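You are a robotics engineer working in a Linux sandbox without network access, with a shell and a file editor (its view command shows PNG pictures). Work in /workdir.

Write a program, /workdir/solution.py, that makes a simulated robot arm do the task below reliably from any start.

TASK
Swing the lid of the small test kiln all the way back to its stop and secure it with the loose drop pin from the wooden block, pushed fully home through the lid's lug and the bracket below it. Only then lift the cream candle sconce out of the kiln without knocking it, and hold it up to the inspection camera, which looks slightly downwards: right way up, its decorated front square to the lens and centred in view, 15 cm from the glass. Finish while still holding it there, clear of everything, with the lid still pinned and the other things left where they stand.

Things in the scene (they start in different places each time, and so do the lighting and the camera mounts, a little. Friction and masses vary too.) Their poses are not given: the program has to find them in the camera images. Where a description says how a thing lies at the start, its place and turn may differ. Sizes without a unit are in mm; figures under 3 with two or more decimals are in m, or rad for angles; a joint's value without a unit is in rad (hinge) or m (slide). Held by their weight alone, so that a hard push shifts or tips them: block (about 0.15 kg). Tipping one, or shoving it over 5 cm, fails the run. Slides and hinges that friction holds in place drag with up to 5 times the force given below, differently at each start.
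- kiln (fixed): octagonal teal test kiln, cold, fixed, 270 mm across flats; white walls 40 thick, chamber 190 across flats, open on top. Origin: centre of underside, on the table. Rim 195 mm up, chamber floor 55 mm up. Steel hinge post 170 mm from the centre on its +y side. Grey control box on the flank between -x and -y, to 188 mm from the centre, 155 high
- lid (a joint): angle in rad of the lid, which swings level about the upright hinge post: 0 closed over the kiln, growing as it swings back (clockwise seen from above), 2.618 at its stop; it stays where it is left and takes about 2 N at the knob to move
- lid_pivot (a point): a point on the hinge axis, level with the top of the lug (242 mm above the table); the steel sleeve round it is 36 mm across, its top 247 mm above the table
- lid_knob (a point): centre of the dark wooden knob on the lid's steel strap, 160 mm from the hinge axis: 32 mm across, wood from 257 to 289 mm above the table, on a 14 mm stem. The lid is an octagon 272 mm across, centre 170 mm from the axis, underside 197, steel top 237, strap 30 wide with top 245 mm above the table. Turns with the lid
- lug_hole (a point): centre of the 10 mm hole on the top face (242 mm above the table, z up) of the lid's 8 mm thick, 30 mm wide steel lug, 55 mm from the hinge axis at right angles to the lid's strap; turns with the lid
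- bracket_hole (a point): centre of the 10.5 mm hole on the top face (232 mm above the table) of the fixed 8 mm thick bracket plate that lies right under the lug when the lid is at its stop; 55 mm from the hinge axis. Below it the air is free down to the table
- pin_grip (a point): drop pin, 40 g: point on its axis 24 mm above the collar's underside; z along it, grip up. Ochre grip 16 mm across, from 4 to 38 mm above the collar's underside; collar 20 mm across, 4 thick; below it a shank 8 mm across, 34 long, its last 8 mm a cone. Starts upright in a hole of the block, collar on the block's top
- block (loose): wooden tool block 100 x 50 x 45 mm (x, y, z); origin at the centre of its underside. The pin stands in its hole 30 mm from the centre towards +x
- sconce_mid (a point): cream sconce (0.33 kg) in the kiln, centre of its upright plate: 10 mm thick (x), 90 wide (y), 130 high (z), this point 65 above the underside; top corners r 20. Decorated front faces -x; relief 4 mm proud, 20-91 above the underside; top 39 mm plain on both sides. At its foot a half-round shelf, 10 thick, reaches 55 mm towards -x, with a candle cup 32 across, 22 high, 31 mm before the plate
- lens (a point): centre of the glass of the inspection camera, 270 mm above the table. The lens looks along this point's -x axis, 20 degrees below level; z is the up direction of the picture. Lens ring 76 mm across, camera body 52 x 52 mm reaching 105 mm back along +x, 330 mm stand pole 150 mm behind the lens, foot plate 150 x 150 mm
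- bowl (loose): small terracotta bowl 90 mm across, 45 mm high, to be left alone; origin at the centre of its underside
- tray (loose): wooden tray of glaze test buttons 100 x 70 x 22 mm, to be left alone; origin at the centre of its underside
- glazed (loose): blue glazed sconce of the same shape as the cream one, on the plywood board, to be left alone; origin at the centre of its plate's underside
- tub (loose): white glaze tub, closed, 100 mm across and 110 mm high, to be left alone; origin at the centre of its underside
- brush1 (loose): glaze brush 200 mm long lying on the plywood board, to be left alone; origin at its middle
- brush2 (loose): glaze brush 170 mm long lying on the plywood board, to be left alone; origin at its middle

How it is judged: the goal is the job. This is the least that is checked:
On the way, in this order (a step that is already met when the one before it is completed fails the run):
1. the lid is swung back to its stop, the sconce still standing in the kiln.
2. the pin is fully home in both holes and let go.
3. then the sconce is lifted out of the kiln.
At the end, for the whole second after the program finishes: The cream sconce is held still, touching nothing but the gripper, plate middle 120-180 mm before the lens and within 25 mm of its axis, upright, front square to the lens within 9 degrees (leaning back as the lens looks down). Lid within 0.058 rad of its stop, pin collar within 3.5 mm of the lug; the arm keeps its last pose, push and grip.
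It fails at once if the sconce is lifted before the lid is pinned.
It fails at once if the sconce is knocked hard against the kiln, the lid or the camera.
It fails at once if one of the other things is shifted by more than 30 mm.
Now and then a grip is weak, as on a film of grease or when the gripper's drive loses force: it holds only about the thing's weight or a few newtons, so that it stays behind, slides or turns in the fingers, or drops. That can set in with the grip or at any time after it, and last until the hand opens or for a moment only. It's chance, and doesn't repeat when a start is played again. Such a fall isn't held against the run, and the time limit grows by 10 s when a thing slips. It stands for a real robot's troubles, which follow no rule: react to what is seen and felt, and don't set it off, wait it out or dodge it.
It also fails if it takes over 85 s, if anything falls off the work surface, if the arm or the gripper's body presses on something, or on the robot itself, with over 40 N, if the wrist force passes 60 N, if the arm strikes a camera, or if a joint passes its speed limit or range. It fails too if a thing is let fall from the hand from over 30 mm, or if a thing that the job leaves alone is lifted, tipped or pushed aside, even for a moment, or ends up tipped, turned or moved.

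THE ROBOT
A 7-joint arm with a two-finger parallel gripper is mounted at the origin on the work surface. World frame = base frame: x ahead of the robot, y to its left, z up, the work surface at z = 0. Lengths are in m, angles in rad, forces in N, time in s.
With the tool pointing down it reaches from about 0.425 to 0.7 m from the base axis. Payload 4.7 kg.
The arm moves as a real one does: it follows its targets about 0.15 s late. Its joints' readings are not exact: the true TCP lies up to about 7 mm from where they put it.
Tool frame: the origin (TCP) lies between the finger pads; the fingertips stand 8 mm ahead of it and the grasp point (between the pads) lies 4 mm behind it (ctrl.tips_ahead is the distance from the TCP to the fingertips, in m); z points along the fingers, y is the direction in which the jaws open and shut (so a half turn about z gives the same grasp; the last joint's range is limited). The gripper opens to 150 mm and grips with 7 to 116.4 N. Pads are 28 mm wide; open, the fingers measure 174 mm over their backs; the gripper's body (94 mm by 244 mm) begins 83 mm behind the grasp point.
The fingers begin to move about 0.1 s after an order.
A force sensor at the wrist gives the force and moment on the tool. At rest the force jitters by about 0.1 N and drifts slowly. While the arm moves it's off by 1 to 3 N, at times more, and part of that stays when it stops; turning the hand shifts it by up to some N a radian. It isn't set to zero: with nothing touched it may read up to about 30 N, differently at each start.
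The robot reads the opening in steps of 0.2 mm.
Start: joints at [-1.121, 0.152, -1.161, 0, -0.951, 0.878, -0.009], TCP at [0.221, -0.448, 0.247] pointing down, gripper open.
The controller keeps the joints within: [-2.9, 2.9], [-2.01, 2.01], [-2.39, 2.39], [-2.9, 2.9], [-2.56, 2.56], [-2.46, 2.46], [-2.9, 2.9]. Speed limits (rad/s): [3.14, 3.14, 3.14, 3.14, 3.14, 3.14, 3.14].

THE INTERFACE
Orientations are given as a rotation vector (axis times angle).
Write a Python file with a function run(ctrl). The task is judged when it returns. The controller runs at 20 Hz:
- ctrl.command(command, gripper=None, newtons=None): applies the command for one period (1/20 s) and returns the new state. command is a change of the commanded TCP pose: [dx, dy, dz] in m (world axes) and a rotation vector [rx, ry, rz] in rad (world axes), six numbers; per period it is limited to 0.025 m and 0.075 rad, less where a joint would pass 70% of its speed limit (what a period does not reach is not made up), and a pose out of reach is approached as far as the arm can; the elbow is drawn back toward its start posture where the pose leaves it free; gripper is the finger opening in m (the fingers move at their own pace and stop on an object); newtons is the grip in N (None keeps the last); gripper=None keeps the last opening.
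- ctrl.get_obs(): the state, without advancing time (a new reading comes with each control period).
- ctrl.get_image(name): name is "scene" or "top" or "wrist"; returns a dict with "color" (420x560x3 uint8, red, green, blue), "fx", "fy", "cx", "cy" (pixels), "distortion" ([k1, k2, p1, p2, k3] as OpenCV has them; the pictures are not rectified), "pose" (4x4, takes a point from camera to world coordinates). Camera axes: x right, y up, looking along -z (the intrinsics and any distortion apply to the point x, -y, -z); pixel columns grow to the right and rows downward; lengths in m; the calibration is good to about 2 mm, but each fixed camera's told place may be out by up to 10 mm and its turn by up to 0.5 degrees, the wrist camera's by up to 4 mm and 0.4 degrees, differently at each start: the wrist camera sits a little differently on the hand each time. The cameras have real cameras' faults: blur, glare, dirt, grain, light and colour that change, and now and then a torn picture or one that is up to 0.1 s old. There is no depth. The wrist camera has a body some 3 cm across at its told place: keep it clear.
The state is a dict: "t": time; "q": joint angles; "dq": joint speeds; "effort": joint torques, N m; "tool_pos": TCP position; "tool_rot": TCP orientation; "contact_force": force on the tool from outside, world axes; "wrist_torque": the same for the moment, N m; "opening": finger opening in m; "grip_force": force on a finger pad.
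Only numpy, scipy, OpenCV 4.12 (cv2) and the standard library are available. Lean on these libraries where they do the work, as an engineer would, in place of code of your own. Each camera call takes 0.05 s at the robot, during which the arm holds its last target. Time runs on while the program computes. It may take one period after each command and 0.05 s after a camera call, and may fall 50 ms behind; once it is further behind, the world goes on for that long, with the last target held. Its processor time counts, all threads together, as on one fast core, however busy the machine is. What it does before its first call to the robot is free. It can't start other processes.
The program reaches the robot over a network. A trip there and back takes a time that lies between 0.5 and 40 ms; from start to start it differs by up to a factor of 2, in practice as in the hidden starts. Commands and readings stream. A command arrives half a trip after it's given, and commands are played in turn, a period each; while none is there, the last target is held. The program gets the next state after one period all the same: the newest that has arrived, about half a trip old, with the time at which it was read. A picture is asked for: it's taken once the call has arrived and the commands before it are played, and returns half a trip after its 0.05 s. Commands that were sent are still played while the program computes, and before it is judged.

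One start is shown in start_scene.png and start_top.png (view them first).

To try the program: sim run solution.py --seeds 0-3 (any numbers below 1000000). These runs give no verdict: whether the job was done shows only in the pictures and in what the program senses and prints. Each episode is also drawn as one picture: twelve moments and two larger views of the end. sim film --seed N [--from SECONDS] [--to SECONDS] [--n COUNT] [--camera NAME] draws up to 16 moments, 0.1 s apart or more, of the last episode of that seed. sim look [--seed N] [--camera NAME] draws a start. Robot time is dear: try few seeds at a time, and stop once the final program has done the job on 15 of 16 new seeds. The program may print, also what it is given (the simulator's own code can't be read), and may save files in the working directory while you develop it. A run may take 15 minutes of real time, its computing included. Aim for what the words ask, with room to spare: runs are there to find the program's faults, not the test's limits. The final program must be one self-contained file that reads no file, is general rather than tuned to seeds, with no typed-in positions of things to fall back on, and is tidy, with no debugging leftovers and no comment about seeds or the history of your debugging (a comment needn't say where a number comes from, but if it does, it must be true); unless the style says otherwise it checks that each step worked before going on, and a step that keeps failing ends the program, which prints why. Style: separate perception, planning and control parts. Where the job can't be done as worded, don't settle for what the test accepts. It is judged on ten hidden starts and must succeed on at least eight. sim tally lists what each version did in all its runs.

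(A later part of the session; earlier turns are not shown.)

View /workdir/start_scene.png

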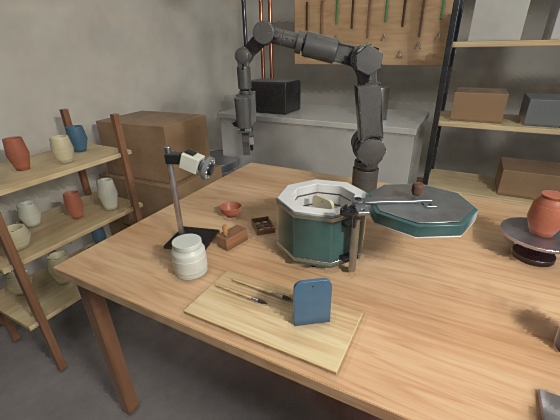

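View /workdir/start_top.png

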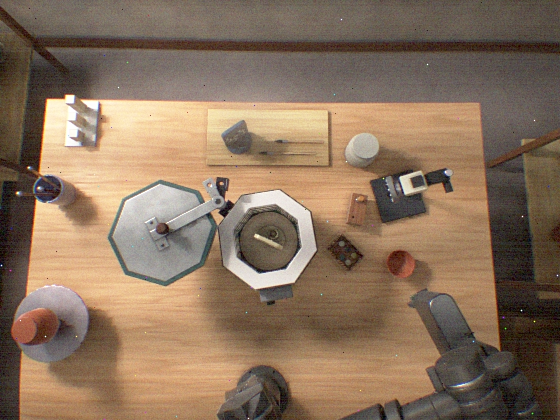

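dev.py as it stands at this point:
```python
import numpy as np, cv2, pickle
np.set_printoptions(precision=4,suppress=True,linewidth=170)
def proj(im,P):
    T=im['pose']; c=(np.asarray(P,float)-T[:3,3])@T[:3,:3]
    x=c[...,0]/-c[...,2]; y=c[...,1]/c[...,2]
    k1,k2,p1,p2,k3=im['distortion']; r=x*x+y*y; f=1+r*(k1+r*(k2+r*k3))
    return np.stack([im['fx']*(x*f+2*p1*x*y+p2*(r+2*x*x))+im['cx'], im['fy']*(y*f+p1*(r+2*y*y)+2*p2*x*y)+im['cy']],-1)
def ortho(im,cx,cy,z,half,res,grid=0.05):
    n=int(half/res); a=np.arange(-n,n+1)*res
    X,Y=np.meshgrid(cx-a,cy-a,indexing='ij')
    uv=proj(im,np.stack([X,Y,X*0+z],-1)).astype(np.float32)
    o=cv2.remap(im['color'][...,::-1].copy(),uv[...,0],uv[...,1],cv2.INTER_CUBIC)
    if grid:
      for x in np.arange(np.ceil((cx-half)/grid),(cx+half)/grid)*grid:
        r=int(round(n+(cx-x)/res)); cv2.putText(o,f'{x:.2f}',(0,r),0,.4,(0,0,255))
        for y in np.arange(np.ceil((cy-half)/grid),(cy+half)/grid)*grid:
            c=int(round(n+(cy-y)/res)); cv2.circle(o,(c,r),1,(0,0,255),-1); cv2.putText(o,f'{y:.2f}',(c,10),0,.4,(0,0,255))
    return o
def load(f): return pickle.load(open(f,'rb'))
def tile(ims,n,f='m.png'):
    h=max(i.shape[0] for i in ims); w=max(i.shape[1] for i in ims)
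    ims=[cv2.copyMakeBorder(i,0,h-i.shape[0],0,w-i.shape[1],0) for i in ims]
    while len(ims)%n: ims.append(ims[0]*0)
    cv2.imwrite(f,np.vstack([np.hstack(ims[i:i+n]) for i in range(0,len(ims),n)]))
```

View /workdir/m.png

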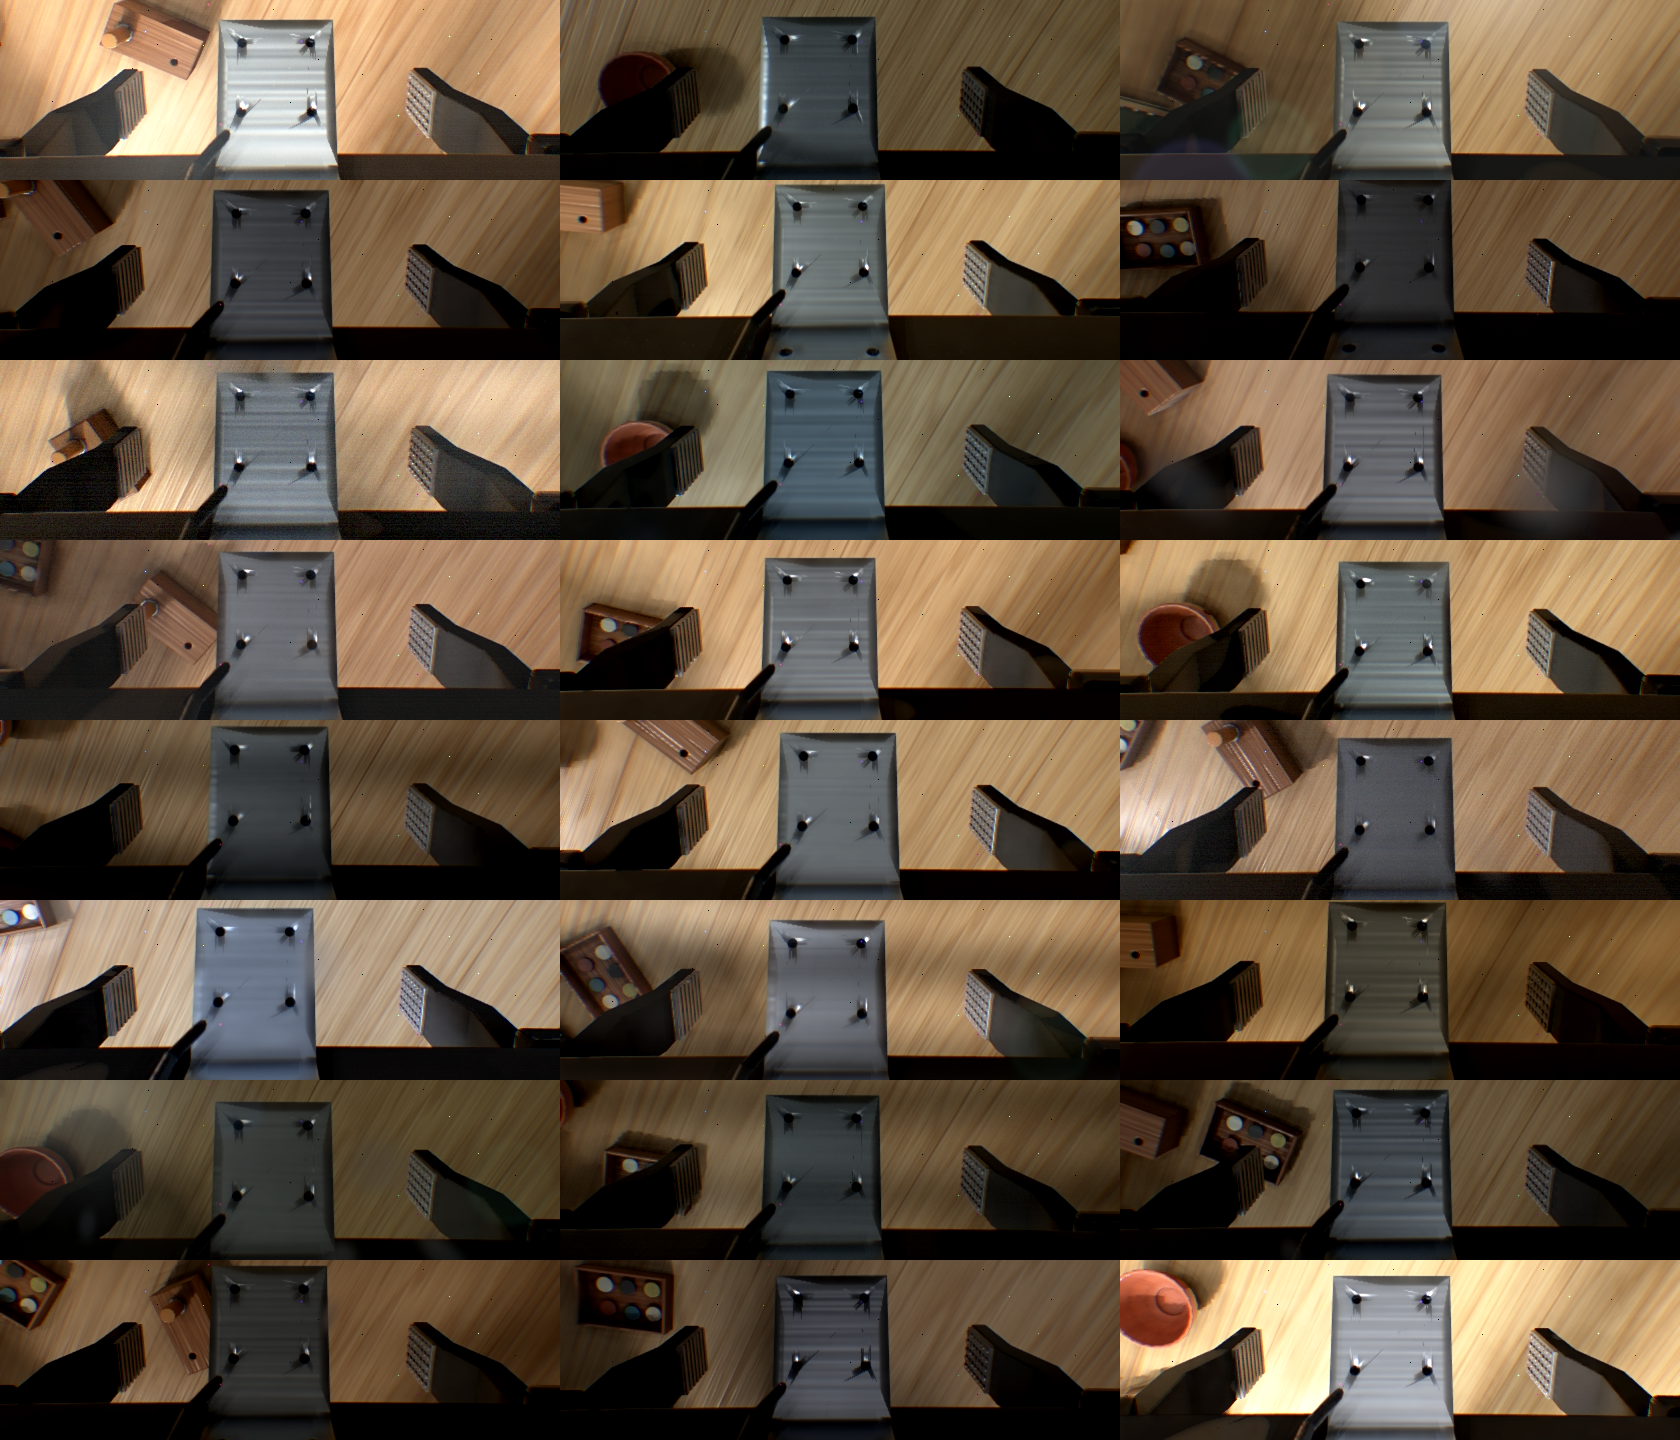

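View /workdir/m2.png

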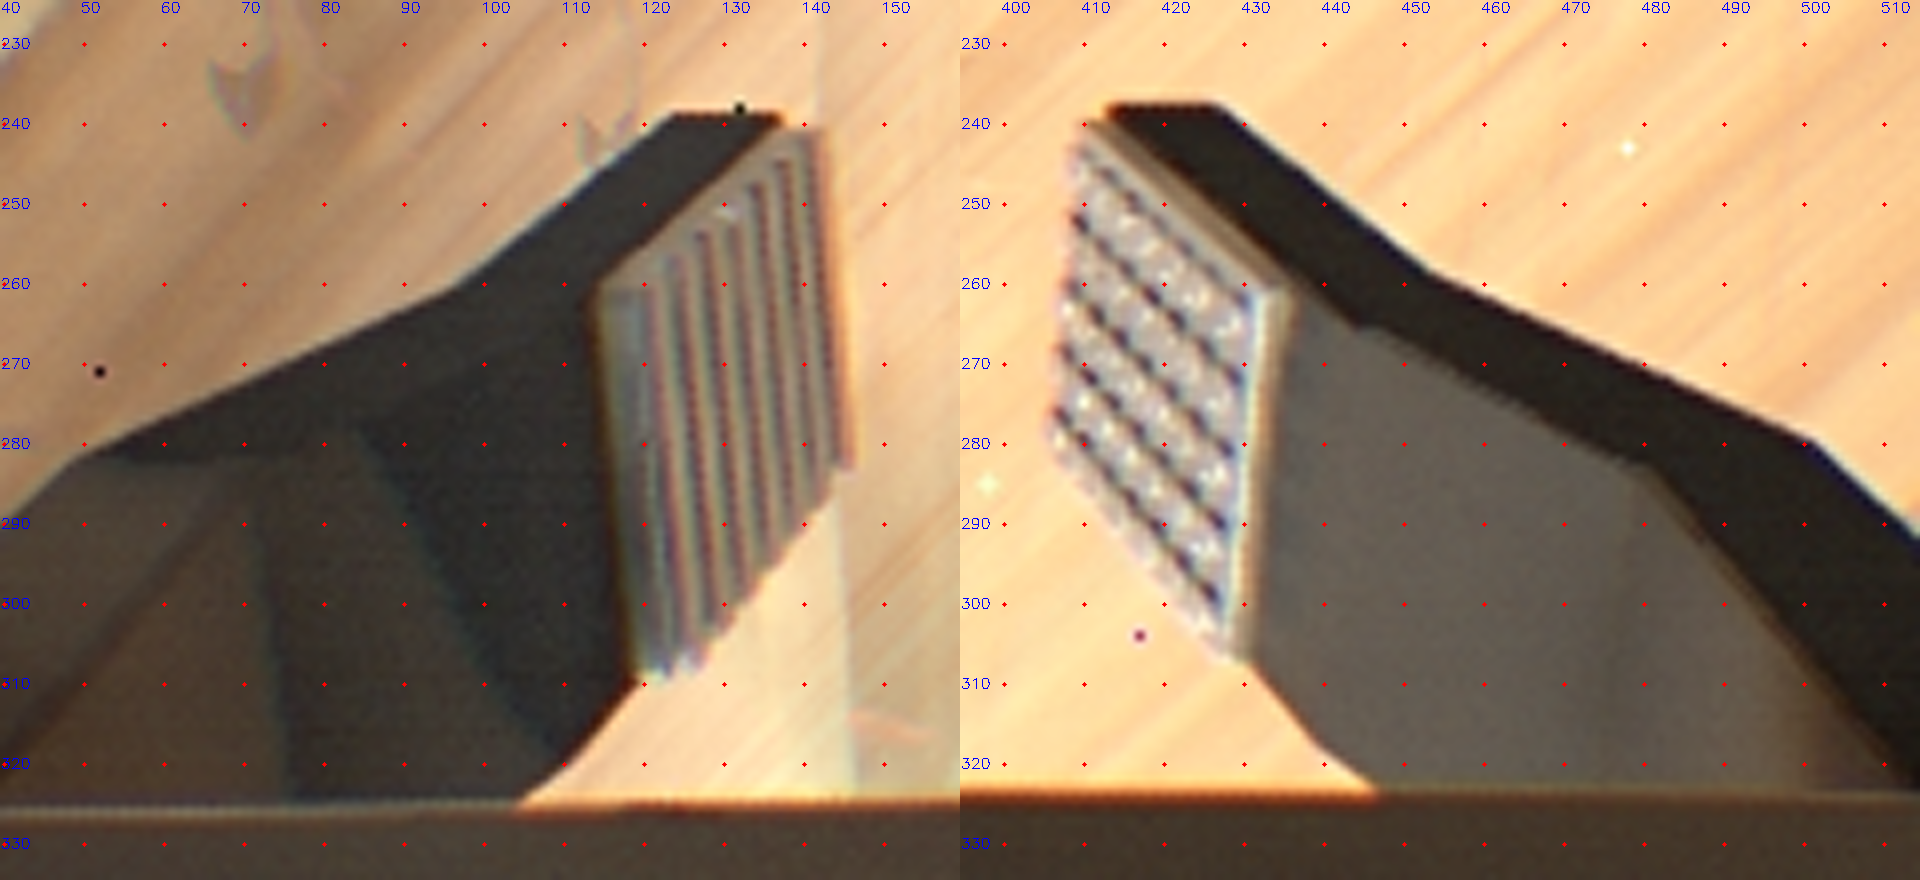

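```bash
cd /workdir; cat > fing.py <<'E'
from dev import *
from scipy.spatial.transform import Rotation as R
from scipy.optimize import least_squares
L,I=load('data/tour0.pkl')
def T(o):
    M=np.eye(4);M[:3,:3]=R.from_rotvec(o['tool_rot']).as_matrix();M[:3,3]=o['tool_pos'];return M
Ms=[np.linalg.inv(T(o))@i['pose'] for o,i in I]
for m in Ms: print(m[:3,3],R.from_matrix(m[:3,:3]).as_rotvec())
M=Ms[2].copy();im=dict(I[2][1]);im['pose']=M
print(proj(im,[[-.014,.075,.008],[.014,.075,.008],[-.014,-.075,.008],[.014,-.075,.008],[-.014,.075,-.016],[.014,.075,-.016],[-.014,.075,-.02],[.014,.075,-.02],[-.047,0,-.087]]))
def ray(uv):
    K=np.array([[im['fx'],0,im['cx']],[0,im['fy'],im['cy']],[0,0,1]])
    n=cv2.undistortPoints(np.array(uv,float)[:,None],K,im['distortion'])[:,0]
    return np.c_[n[:,0],-n[:,1],-np.ones(len(n))]@M[:3,:3].T
def hit(uv,ax,v):
    d=ray(uv);return M[:3,3]+d*((v-M[ax,3])/d[:,ax])[:,None]
print(hit([(142,240.5),(146,282.5),(408.5,239.5),(405.5,281),(137,238.7),(123.5,238.7),(412.5,237.4),(426.5,237.4)],2,.008))
print(hit([(137,238.7),(123.5,238.7),(96,260.5),(48,282),(412.5,237.4),(426.5,237.4),(453,258.3),(501,280)],0,-.0145))
print(hit([(119,310),(110,320),(104,325),(430.5,307.5),(439,317.5),(447,323.5)],0,.0145))
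print(hit([(50,326),(150,325),(400,324),(500,323.7)],2,-.087))
E
python3 fing.py
```

```text
[-0.0778 -0.0006 -0.1952] [ 2.0916 -2.0905 -0.2579]
[-0.0778 -0.0006 -0.1952] [ 2.0914 -2.0906 -0.2579]
[-0.0778 -0.0006 -0.1952] [ 2.0915 -2.0905 -0.2579]
[-0.0778 -0.0006 -0.1952] [ 2.0914 -2.0906 -0.258 ]
[-0.0778 -0.0005 -0.1952] [ 2.0918 -2.0905 -0.2575]
[-0.0778 -0.0007 -0.1951] [ 2.0915 -2.0906 -0.2581]
[-0.0778 -0.0006 -0.1952] [ 2.0915 -2.0906 -0.2579]
[-0.0779 -0.0006 -0.1952] [ 2.0915 -2.0906 -0.2579]
[-0.0778 -0.0006 -0.1952] [ 2.0914 -2.0906 -0.2579]
[-0.0779 -0.0008 -0.1947] [ 2.0911 -2.0905 -0.2572]
[-0.0778 -0.0006 -0.1952] [ 2.0914 -2.0906 -0.2579]
[-0.0778 -0.0006 -0.1952] [ 2.0915 -2.0905 -0.258 ]
[[144.8169 231.6286]
 [148.815  276.9888]
 [406.8464 231.507 ]
 [402.9566 276.8624]
 [128.33   245.8341]
 [133.3006 296.2265]
 [125.1686 248.5551]
 [130.3359 299.8989]
 [274.8826 221.5529]]
[[-0.0087  0.0771  0.008 ]
 [ 0.0175  0.0769  0.008 ]
 [-0.0092 -0.0763  0.008 ]
 [ 0.0166 -0.0767  0.008 ]
 [-0.0098  0.0798  0.008 ]
 [-0.0098  0.0875  0.008 ]
 [-0.0105 -0.0785  0.008 ]
 [-0.0105 -0.0864  0.008 ]]
[[-0.0145  0.0742 -0.0061]
 [-0.0145  0.0814 -0.0061]
 [-0.0145  0.0812 -0.0369]
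 [-0.0145  0.0892 -0.059 ]
 [-0.0145 -0.0738 -0.0042]
 [-0.0145 -0.0813 -0.0041]
 [-0.0145 -0.0815 -0.0344]
 [-0.0145 -0.0895 -0.0574]]
[[ 0.0145  0.077  -0.0293]
 [ 0.0145  0.0773 -0.0384]
 [ 0.0145  0.0781 -0.0426]
 [ 0.0145 -0.077  -0.027 ]
 [ 0.0145 -0.0772 -0.0364]
 [ 0.0145 -0.0786 -0.0415]]
[[-0.0123  0.0722 -0.087 ]
 [-0.0122  0.0406 -0.087 ]
 [-0.0125 -0.0405 -0.087 ]
 [-0.013  -0.0721 -0.087 ]]
```

```bash
cd /workdir; cat > part_a.py <<'E'
"""Open and pin the kiln's lid, then show the cream sconce to the inspection camera.

Perception fits edge models of the things to the pictures, planning picks hand poses that
are reachable and clear, control moves the arm under force guard, and the job ties them up.
Lengths are in m, angles in rad, forces in N; poses are 4x4 matrices.
"""
from dataclasses import dataclass

import cv2
import numpy as np
from scipy.optimize import least_squares
from scipy.spatial.transform import Rotation

cv2.setNumThreads(1)

X, Y, Z = np.eye(3)

LID_STOP = 2.618
HINGE_OFFSET = 0.170
KNOB_ARM, KNOB_RADIUS = 0.160, 0.016
LUG_ARM, LUG_TOP = 0.055, 0.242
RIM_TOP, KILN_FLOOR = 0.195, 0.055
BLOCK_TOP, PIN_OFFSET = 0.045, 0.030
PIN_GRIP, PIN_SHANK = 0.024, 0.034
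PLATE_HEIGHT = 0.130
LENS_HEIGHT, LENS_DIP, SHOW_DISTANCE = 0.270, np.radians(20), 0.150
GRASP_BEHIND_TCP = 0.004


class StepFailed(Exception):
    """A step of the job did not work; the message says why."""


# ---------------------------------------------------------------- geometry

def turn(vector):
    return Rotation.from_rotvec(vector).as_matrix()


def turn_between(start, end):
    return Rotation.from_matrix(end[:3, :3] @ start[:3, :3].T).as_rotvec()


def pose(position=(0, 0, 0), rotation=np.eye(3)):
    matrix = np.eye(4)
    matrix[:3, :3], matrix[:3, 3] = rotation, position
    return matrix


def level_pose(x, y, z, yaw):
    c, s = np.cos(yaw), np.sin(yaw)
    return pose((x, y, z), [[c, -s, 0], [s, c, 0], [0, 0, 1]])


def shifted(frame, offset):
    return pose(offset) @ frame


def apply(frame, points):
    return np.asarray(points) @ frame[:3, :3].T + frame[:3, 3]


def unit(vectors):
    return vectors / (np.linalg.norm(vectors, axis=-1, keepdims=True) + 1e-12)


def heading(angle):
    return np.array([np.cos(angle), np.sin(angle), 0.0])


def azimuth(vector):
    return np.arctan2(vector[1], vector[0])


def wrap(angle):
    return (angle + np.pi) % (2 * np.pi) - np.pi


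def lid_frame(hinge, angle):
    """Frame on the hinge axis with x along the lug and y along the strap.

    hinge is (x, y, z, yaw): the foot of the hinge axis and the kiln's turn."""
    return level_pose(*hinge[:3], hinge[3] + np.pi - angle)


def kiln_frame(hinge):
    return level_pose(*hinge[:4]) @ pose((0, -HINGE_OFFSET, 0))


def lens_frame(stand):
    """stand is (x, y, z, yaw) of the point on the table below the glass."""
    return level_pose(*stand) @ pose((0, 0, LENS_HEIGHT), turn(-LENS_DIP * Y))


# ---------------------------------------------------------------- perception: edge models

BRIGHT, EITHER, DARK = 1, 0, -1


@dataclass
class Outline:
    """Samples along a thing's edges.

    vectors holds, per sample, the edge's tangent, the direction away from the thing and the
    normals of the two faces that meet there; tone says how the thing stands out."""
    points: np.ndarray
    vectors: np.ndarray
    tone: np.ndarray

    def __add__(self, other):
        return Outline(np.concatenate([self.points, other.points]),
                       np.concatenate([self.vectors, other.vectors]),
                       np.concatenate([self.tone, other.tone]))

    def __getitem__(self, index):
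        return Outline(self.points[index], self.vectors[index], self.tone[index])

    def at(self, frame):
        return Outline(apply(frame, self.points), self.vectors @ frame[:3, :3].T, self.tone)

    def silhouette(self, eye):
        """Which samples are on the silhouette from eye, and their outward normals."""
        sight = unit(self.points - eye)
        facing = np.einsum("nij,nj->ni", self.vectors[:, 2:], sight)
        across = np.cross(self.vectors[:, 0], sight)
        normal = unit(across) * np.sign(np.sum(across * self.vectors[:, 1], axis=1))[:, None]
        return (facing[:, 0] * facing[:, 1] < 0) & (np.linalg.norm(across, axis=1) > 0.3), normal


def edge(start, end, away, tone, step, faces=(Z, -Z)):
    start, end = np.asarray(start, float), np.asarray(end, float)
    count = max(1, round(np.linalg.norm(end - start) / step))
    points = start + np.outer((np.arange(count) + 0.5) / count, end - start)
    vectors = np.tile([unit(end - start), away, *faces], (count, 1, 1))
    return Outline(points, vectors, np.full(count, tone))


def joined(outlines):
    return sum(outlines[1:], outlines[0])


def sides(corners, closed=True):
    """(start, end, outward normal) along an anticlockwise polygon in the plane z = 0."""
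    corners = np.c_[corners, np.zeros(len(corners))]
    ends = np.roll(corners, -1, axis=0)
    pairs = list(zip(corners, ends))[:None if closed else -1]
    return [(a, b, unit(np.cross(b - a, Z))) for a, b in pairs]


def marking(corners, z, tone, step, closed=True):
    """A level polygon whose edges always show."""
    return joined([edge(a + z * Z, b + z * Z, n, tone, step) for a, b, n in sides(corners, closed)])


def prism(corners, low, high, tone, step):
    walls = sides(corners)
    edges = []
    for (a, b, n), (_, _, before) in zip(walls, walls[-1:] + walls[:-1]):
        edges += [edge(a + high * Z, b + high * Z, n + Z, tone, step, (n, Z)),
                  edge(a + low * Z, b + low * Z, n - Z, tone, step, (n, -Z)),
                  edge(a + low * Z, a + high * Z, n + before, tone, step, (n, before))]
    return joined(edges)


def arc(radius, centre=(0, 0), start=0.0, end=2 * np.pi, count=16):
    whole = np.isclose(end - start, 2 * np.pi)
    angles = np.linspace(start, end, count, endpoint=not whole)
    return np.asarray(centre) + radius * np.c_[np.cos(angles), np.sin(angles)]


def octagon(across, centre=(0, 0)):
    return arc(across / 2 / np.cos(np.pi / 8), centre, np.pi / 8, 17 * np.pi / 8, 8)


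def rectangle(x0, x1, y0, y1):
    return np.array([[x0, y0], [x1, y0], [x1, y1], [x0, y1]])


def rim_outline():
    return (marking(octagon(0.270), RIM_TOP, BRIGHT, 0.012)
            + marking(octagon(0.190), RIM_TOP, DARK, 0.012))


def fixture_outline():
    """Rim, control box and bracket, in the frame of the hinge."""
    kiln = kiln_frame((0, 0, 0, 0))
    box = marking([[0.145, -0.045], [0.188, -0.045], [0.188, 0.045], [0.145, 0.045]],
                  0.155, EITHER, 0.012, closed=False)
    bracket = marking([[0.071, -0.015], [0.071, 0.015], [0.055, 0.015]], 0.232, DARK, 0.005, False)
    return (rim_outline().at(kiln) + box.at(kiln @ level_pose(0, 0, 0, -0.75 * np.pi))
            + bracket.at(lid_frame((0, 0, 0, 0), LID_STOP)))


def lug_outline():
    """Lug, its hole, the sleeve and the near end of the strap, in the frame of the lid."""
    tip = [[0.041, -0.015], [0.071, -0.015], [0.071, 0.015], [0.041, 0.015]]
    return (marking(tip, LUG_TOP, EITHER, 0.004, closed=False)
            + marking(arc(0.005, (LUG_ARM, 0), count=20), LUG_TOP, EITHER, 0.004)
            + marking(arc(0.018, (0, 0), np.pi, 1.8 * np.pi, 12), 0.247, BRIGHT, 0.004, False)
            + marking(arc(0.0095), 0.248, EITHER, 0.004)
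            + edge((0.015, 0.02, 0.245), (0.015, 0.045, 0.245), X, BRIGHT, 0.004)
            + edge((-0.015, 0.02, 0.245), (-0.015, 0.045, 0.245), -X, BRIGHT, 0.004))


def lid_outline():
    centre = (0, HINGE_OFFSET)
    return (lug_outline()
            + marking(octagon(0.252, centre), 0.237, BRIGHT, 0.012)
            + prism(arc(KNOB_RADIUS, (0, KNOB_ARM)), 0.259, 0.287, DARK, 0.006)
            + edge((0.015, 0.05, 0.245), (0.015, 0.14, 0.245), X, EITHER, 0.012)
            + edge((-0.015, 0.05, 0.245), (-0.015, 0.14, 0.245), -X, EITHER, 0.012))


def pin_outline():
    """The pin's grip and collar, from the collar's underside."""
    return (prism(arc(0.008, count=20), 0.012, 0.038, EITHER, 0.003)
            + marking(arc(0.008, count=20), 0.038, EITHER, 0.003))


def block_outline():
    return (prism(rectangle(-0.05, 0.05, -0.025, 0.025), 0, BLOCK_TOP, DARK, 0.005)
            + marking(arc(0.004, (-0.030, 0.010), count=10), BLOCK_TOP, DARK, 0.005))


def sconce_outline():
    """From the centre of the plate's underside."""
    profile = np.vstack([[[-0.045, 0.05], [0.045, 0.05]],
                         arc(0.02, (0.025, 0.11), 0, np.pi / 2, 5),
                         arc(0.02, (-0.025, 0.11), np.pi / 2, np.pi, 5)])
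    plate = prism(profile, -0.005, 0.005, BRIGHT, 0.004).at(pose(rotation=np.c_[Y, Z, X]))
    return plate[plate.points[:, 2] > 0.092]


def shelf_outline():
    return (marking(arc(0.045, (-0.010, 0), np.pi / 2, 1.5 * np.pi, 24), 0.010, EITHER, 0.006, False)
            + marking(arc(0.016, (-0.031, 0), count=20), 0.032, BRIGHT, 0.006)
            + marking(arc(0.0115, (-0.031, 0), count=16), 0.032, DARK, 0.006))


def stand_outline():
    """The inspection camera, from the point on the table below its glass."""
    lens = lens_frame((0, 0, 0, 0))
    along_axis = lens @ pose(rotation=np.c_[Y, Z, X])
    ring = prism(arc(0.038, count=24), 0.008, 0.022, EITHER, 0.008).at(along_axis)
    body = prism(rectangle(-0.026, 0.026, -0.026, 0.026), 0.042, 0.105, BRIGHT, 0.006).at(along_axis)
    label = marking(rectangle(0.066, 0.098, -0.015, 0.015), 0.027, DARK, 0.006).at(lens)
    foot = prism(rectangle(0.025, 0.175, -0.075, 0.075), 0, 0.010, DARK, 0.012)
    return ring + body + label + foot


def finger_outline():
    """The fully open fingers as the wrist camera sees them, in the tool frame."""
    edges = []
    for side in (1, -1):
        back = [(0.080, 0.008), (0.087, 0.008), (0.087, -0.022), (0.095, -0.046)]
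        corners = [np.array([-0.014, side * y, z]) for y, z in back]
        edges += [edge(a, b, -X, DARK, 0.0015, (X, -X)) for a, b in zip(corners, corners[1:])]
        edges += [edge((-0.012, side * 0.0765, 0.008), (0.012, side * 0.0765, 0.008),
                       -side * Y, DARK, 0.002),
                  edge((0.014, side * 0.079, -0.021), (0.014, side * 0.079, -0.030),
                       X, DARK, 0.0015, (X, -X))]
    return joined(edges)


# ---------------------------------------------------------------- perception: matching

class View:
    """One picture with its camera; hidden marks the pixels that show the robot's own hand."""

    def __init__(self, shot, frame=None, hidden=None):
        self.colour = shot["color"]
        self.frame = np.array(shot["pose"] if frame is None else frame)
        self.focal = np.array([shot["fx"], shot["fy"]])
        self.centre = np.array([shot["cx"], shot["cy"]])
        self.distortion = shot["distortion"]
        grey = cv2.medianBlur(self.colour, 3).astype(np.float32) @ np.float32([0.25, 0.5, 0.25])
        self.grey = cv2.GaussianBlur(grey, (0, 0), 0.6)
        self.floor = 0.15 * float(np.median(grey[::8, ::8])) + 4
        self.usable = np.zeros(grey.shape, np.uint8)
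        self.usable[3:-3, 3:-3] = 1
        if hidden is not None:
            self.usable[hidden] = 0

    @property
    def eye(self):
        return self.frame[:3, 3]

    def project(self, points):
        local = (points - self.eye) @ self.frame[:3, :3]
        depth = np.maximum(-local[..., 2], 1e-3)
        x, y = local[..., 0] / depth, -local[..., 1] / depth
        k1, k2, p1, p2, k3 = self.distortion
        r2 = np.minimum(x * x + y * y, 1.0)
        radial = 1 + r2 * (k1 + r2 * (k2 + r2 * k3))
        bent = np.stack([x * radial + 2 * p1 * x * y + p2 * (r2 + 2 * x * x),
                         y * radial + 2 * p2 * x * y + p1 * (r2 + 2 * y * y)], axis=-1)
        return bent * self.focal + self.centre

    def sample(self, image, pixels, border=cv2.BORDER_REPLICATE):
        return cv2.remap(image, pixels.astype(np.float32), None, cv2.INTER_LINEAR, borderMode=border)

    def shows(self, pixels):
        return self.sample(self.usable, pixels, cv2.BORDER_CONSTANT) > 0

    def edges_near(self, outline, reach):
        """Look up to reach pixels across each visible sample for the picture's edge.

        Returns the samples' indices, the edge pixels, their normals and their clearness (0-1)."""
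        seen, normals = outline.silhouette(self.eye)
        pixels = self.project(outline.points)
        index = np.flatnonzero(seen & self.shows(pixels[None])[0])
        if not len(index):
            return index, np.zeros((0, 2)), np.zeros((0, 2)), np.zeros(0)
        pixels, points, tone = pixels[index], outline.points[index], outline.tone[index, None]
        along = unit(self.project(points + 1e-4 * outline.vectors[index, 0]) - pixels)
        across = along[:, ::-1] * [1, -1]
        outward = self.project(points + 1e-4 * normals[index]) - pixels
        across *= np.sign(np.sum(across * outward, axis=1))[:, None]
        steps = np.arange(-reach - 1.5, reach + 1.6, 0.5)
        line = pixels[:, None] + steps[:, None] * across[:, None]
        profile = np.mean([self.sample(self.grey, line + k * along[:, None]) for k in (-1, 0, 1)], axis=0)
        fall = profile[:, :-4] - profile[:, 4:]
        fall = np.where(tone == EITHER, np.abs(fall), np.maximum(fall * tone, 0))
        steps = steps[2:-2]
        peak = (fall[:, 1:-1] >= fall[:, :-2]) & (fall[:, 1:-1] > fall[:, 2:])
        merit = np.sqrt(fall[:, 1:-1]) * peak * np.exp(-0.5 * (steps[1:-1] / reach) ** 2)
        best, rows = np.argmax(merit, axis=1) + 1, np.arange(len(index))
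        left, top, right = (fall[rows, best + k] for k in (-1, 0, 1))
        offset = steps[best] + 0.25 * np.clip((right - left) / (2 * top - left - right + 1e-6), -1, 1)
        contrast = top * peak[rows, best - 1] / (profile[rows, best + 2] + self.floor)
        return index, pixels + offset[:, None] * across, across, contrast ** 2 / (contrast ** 2 + 0.06 ** 2)

    def support(self, outline):
        """How much of the outline (0-1) lies on clear edges of the picture."""
        index, found, _, clear = self.edges_near(outline, 2)
        if len(index) < 8:
            return 0.0
        miss = np.linalg.norm(found - self.project(outline.points[index]), axis=1)
        return float(np.mean(clear * np.exp(-0.5 * (miss / 1.0) ** 2)))


def refine(views, model, start, spread, reaches=(4, 3, 2, 2)):
    """Fit the parameters of model (parameters -> Outline) to the edges in the views.

    spread is how far each parameter may be from start. Returns parameters and support."""
    start, spread = np.array(start, float), np.array(spread, float)
    change = np.zeros(len(start))

    def misfit(scaled, matches):
        points = model(start + scaled * spread).points
        misses = [np.sum((view.project(points[index]) - found) * across, axis=1) for view, (index, found, across, _) in zip(views, matches)]
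        return np.concatenate([miss * match[3] for miss, match in zip(misses, matches)] + [0.5 * scaled])

    for reach in reaches:
        outline = model(start + change * spread)
        matches = [view.edges_near(outline, reach) for view in views]
        change = least_squares(misfit, change, args=(matches,), loss="cauchy", f_scale=0.3 * reach,
                               max_nfev=4).x
    fitted = start + change * spread
    return fitted, float(np.mean([view.support(model(fitted)) for view in views]))


def search(view, outline, centre, half, yaws, cell, count=1):
    """The count best places (x, y, z, yaw) of a level thing in a window round centre."""
    centre, bins = np.asarray(centre, float), 16
    span = np.ceil(np.broadcast_to(half, 2) / cell).astype(int)
    margin = int(np.linalg.norm(outline.points[:, :2], axis=1).max() / cell) + 6
    gx, gy = (np.arange(-n - margin, n + margin + 1) * cell for n in span)
    grid = centre + np.stack(np.meshgrid(gx, gy, [0.0], indexing="ij"), axis=-1)[:, :, 0]
    pixel_size = (view.eye[2] - centre[2] - outline.points[:, 2].mean()) / view.focal[0]
    shade = cv2.GaussianBlur(np.log(view.grey + view.floor), (0, 0), 0.5 * cell / pixel_size)
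    slopes, responses = {}, {}

    def response(height, direction, toned):
        if height not in slopes:
            pixels = view.project(grid + height * Z)
            slope = -np.stack(np.gradient(view.sample(shade, pixels)), axis=-1)
            slope /= np.sqrt(np.sum(slope ** 2, axis=-1, keepdims=True) + 0.05 ** 2)
            slopes[height] = (slope * view.shows(pixels)[..., None]).astype(np.float32)
        if (height, direction, toned) not in responses:
            normal = heading(2 * np.pi * direction / bins)[:2].astype(np.float32)
            across, along = slopes[height] @ normal, slopes[height] @ (normal[::-1] * np.float32([1, -1]))
            responses[height, direction, toned] = np.maximum(
                (across if toned else np.abs(across)) - np.abs(along), 0)
        return responses[height, direction, toned]

    scores = np.zeros((len(yaws), *(2 * span + 1)), np.float32)
    for score, yaw in zip(scores, yaws):
        placed = outline.at(level_pose(*centre, yaw))
        seen, normals = placed.silhouette(view.eye)
        points, normals, tones = placed.points[seen], normals[seen], placed.tone[seen]
        heights = np.round((points[:, 2] - centre[2]) / 0.02) * 0.02
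        sight = points - view.eye
        flat = view.eye + sight * ((centre[2] + heights - view.eye[2]) / sight[:, 2])[:, None]
        cells = np.clip(np.round((flat - centre)[:, :2] / cell).astype(int) + margin, 0, 2 * margin)
        angles = np.arctan2(normals[:, 1], normals[:, 0]) + np.pi * (tones == DARK)
        directions = np.round(angles * bins / (2 * np.pi)).astype(int) % bins
        for (i, j), height, direction, tone in zip(cells, heights, directions, tones):
            score += response(height, direction, tone != EITHER)[i:i + score.shape[0], j:j + score.shape[1]]
        score /= len(points)
    places = []
    for _ in range(count):
        k, i, j = np.unravel_index(np.argmax(scores), scores.shape)
        places.append(np.r_[centre + cell * np.array([i - span[0], j - span[1], 0]), yaws[k]])
        near = np.abs(wrap(np.asarray(yaws) - yaws[k])) < 0.6
        scores[near, max(i - 6, 0):i + 7, max(j - 6, 0):j + 7] = 0
    return places


def level_model(outline):
    return lambda place: outline.at(level_pose(*place))
E
cat > t1.py <<'E'
from part_a import *
from dev import *
def draw(v,o,c=None,s=3,pad=25):
    seen,_=o.silhouette(v.eye); uv=v.project(o.points[seen])
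    if c is None: c=(np.clip(uv.min(0)-pad,0,None).astype(int),(uv.max(0)+pad).astype(int))
    (x0,y0),(x1,y1)=c
    im=v.colour[y0:y1,x0:x1,::-1]
    if im.size==0: return np.zeros((9,9,3),np.uint8)
    im=np.clip(im*min(3,230/np.percentile(im,98)),0,255).astype(np.uint8)
    if s>20: s=s/max(im.shape[:2])
    im=cv2.resize(im,None,fx=s,fy=s,interpolation=cv2.INTER_CUBIC)
    for u in uv: cv2.circle(im,tuple(np.round(((u-[x0,y0]+.5)*s-.5)*16).astype(int)),18,(255,0,255),-1,cv2.LINE_AA,4)
    return im
if __name__=='__main__':
  import time
  MOUNT=pose((-0.0778,-0.0006,-0.1952),turn([2.0915,-2.0906,-0.2579]))
  F=finger_outline();out=[];X_=[]
  for s in range(24):
    D=load(f'data/s{s:03d}.pkl'); v=View(D['wrist'][0],MOUNT); t=time.time()
    def model(p): return F.at(MOUNT@np.linalg.inv(shifted(pose(MOUNT[:3,3],turn(p[3:])@MOUNT[:3,:3]),p[:3])))
    p,q=refine([v],model,np.zeros(6),[.003]*3+[.004]*3,(12,8,4,2,2)); X_.append(p)
    print(s,p*1000,round(q,2),round(time.time()-t,3)); out.append(draw(v,model(p),((20,215),(540,330)),1.8))
  print(np.mean(X_,0)*1000,np.std(X_,0)*1000)
  tile(out[:14],2)
E
python3 t1.py
```

View /workdir/m.png

```text
0 [-4.5206  0.6598  0.8184  4.0878  3.0635  1.5159] 0.83 0.022
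1 [-3.5409 -3.9947  0.4356  0.7686  1.0723  2.044 ] 0.88 0.021
2 [-5.1894 -0.3015  0.0022 -1.0738  3.3886 -3.8247] 0.77 0.021
3 [-1.8986 -0.2211  1.4483  2.9487  1.8745 -1.5627] 0.91 0.021
4 [-1.2825 -0.5513 -3.4402  1.9283  1.5169  1.3986] 0.87 0.021
5 [ 0.5168  0.8871 -1.556   0.9426  3.8972 -5.828 ] 0.86 0.02
6 [-2.9278  2.3313 -2.202  -1.1808  0.7546 -7.117 ] 0.74 0.021
7 [-2.5954 -0.6007  0.7082  5.2381  2.9221 -0.7737] 0.85 0.02
8 [-3.3803 -1.8542  0.3791 -1.2623  3.1852 -5.9953] 0.85 0.027
9 [-2.8455  1.0531  1.6576  0.7127  7.741  -1.6069] 0.86 0.021
10 [-4.8974 -0.4172 -2.0939 12.5978  4.4087 -4.0702] 0.84 0.02
11 [-5.8564  1.0491 -1.5557 -0.4801  4.855  -4.7293] 0.87 0.02
12 [-0.9591  0.166   2.5327  4.9533  2.5401 -5.291 ] 0.88 0.024
13 [-3.0778  1.7794  1.9123 -0.333   7.9213 -4.4488] 0.91 0.02
14 [-4.3547  0.5153  0.647   2.0916  5.2315 -2.2671] 0.87 0.02
15 [-1.2242 -3.832   2.0502  3.0378 -1.5214 -3.0486] 0.89 0.019
16 [-3.7617 -0.9295  2.2821  0.7489 -0.8998 -4.4071] 0.83 0.021
17 [-0.2186 -0.9537  2.384  -0.5201  4.7365 -6.7395] 0.92 0.022
18 [-4.7735  0.7075  2.7574  2.2051  4.202  -6.4669] 0.83 0.021
19 [-4.1977 -1.6588  0.1721  3.4031  9.2409 -7.9055] 0.86 0.021
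20 [-1.6418  0.4249  1.6177  5.8568 -0.0844 -1.6866] 0.79 0.021
21 [-1.1175 -0.0586  0.7979  0.5431  4.1491 -2.466 ] 0.92 0.02
22 [-4.307  -0.3969 -1.5179  0.0971  7.2581  1.2077] 0.93 0.021
23 [-3.1171 -0.1587  2.7742 -0.7668  1.2064 -4.3724] 0.84 0.022
[-2.9653 -0.2648  0.5421  1.9394  3.4442 -3.2684] [1.6478 1.4591 1.7282 3.0419 2.716  2.8335]
```

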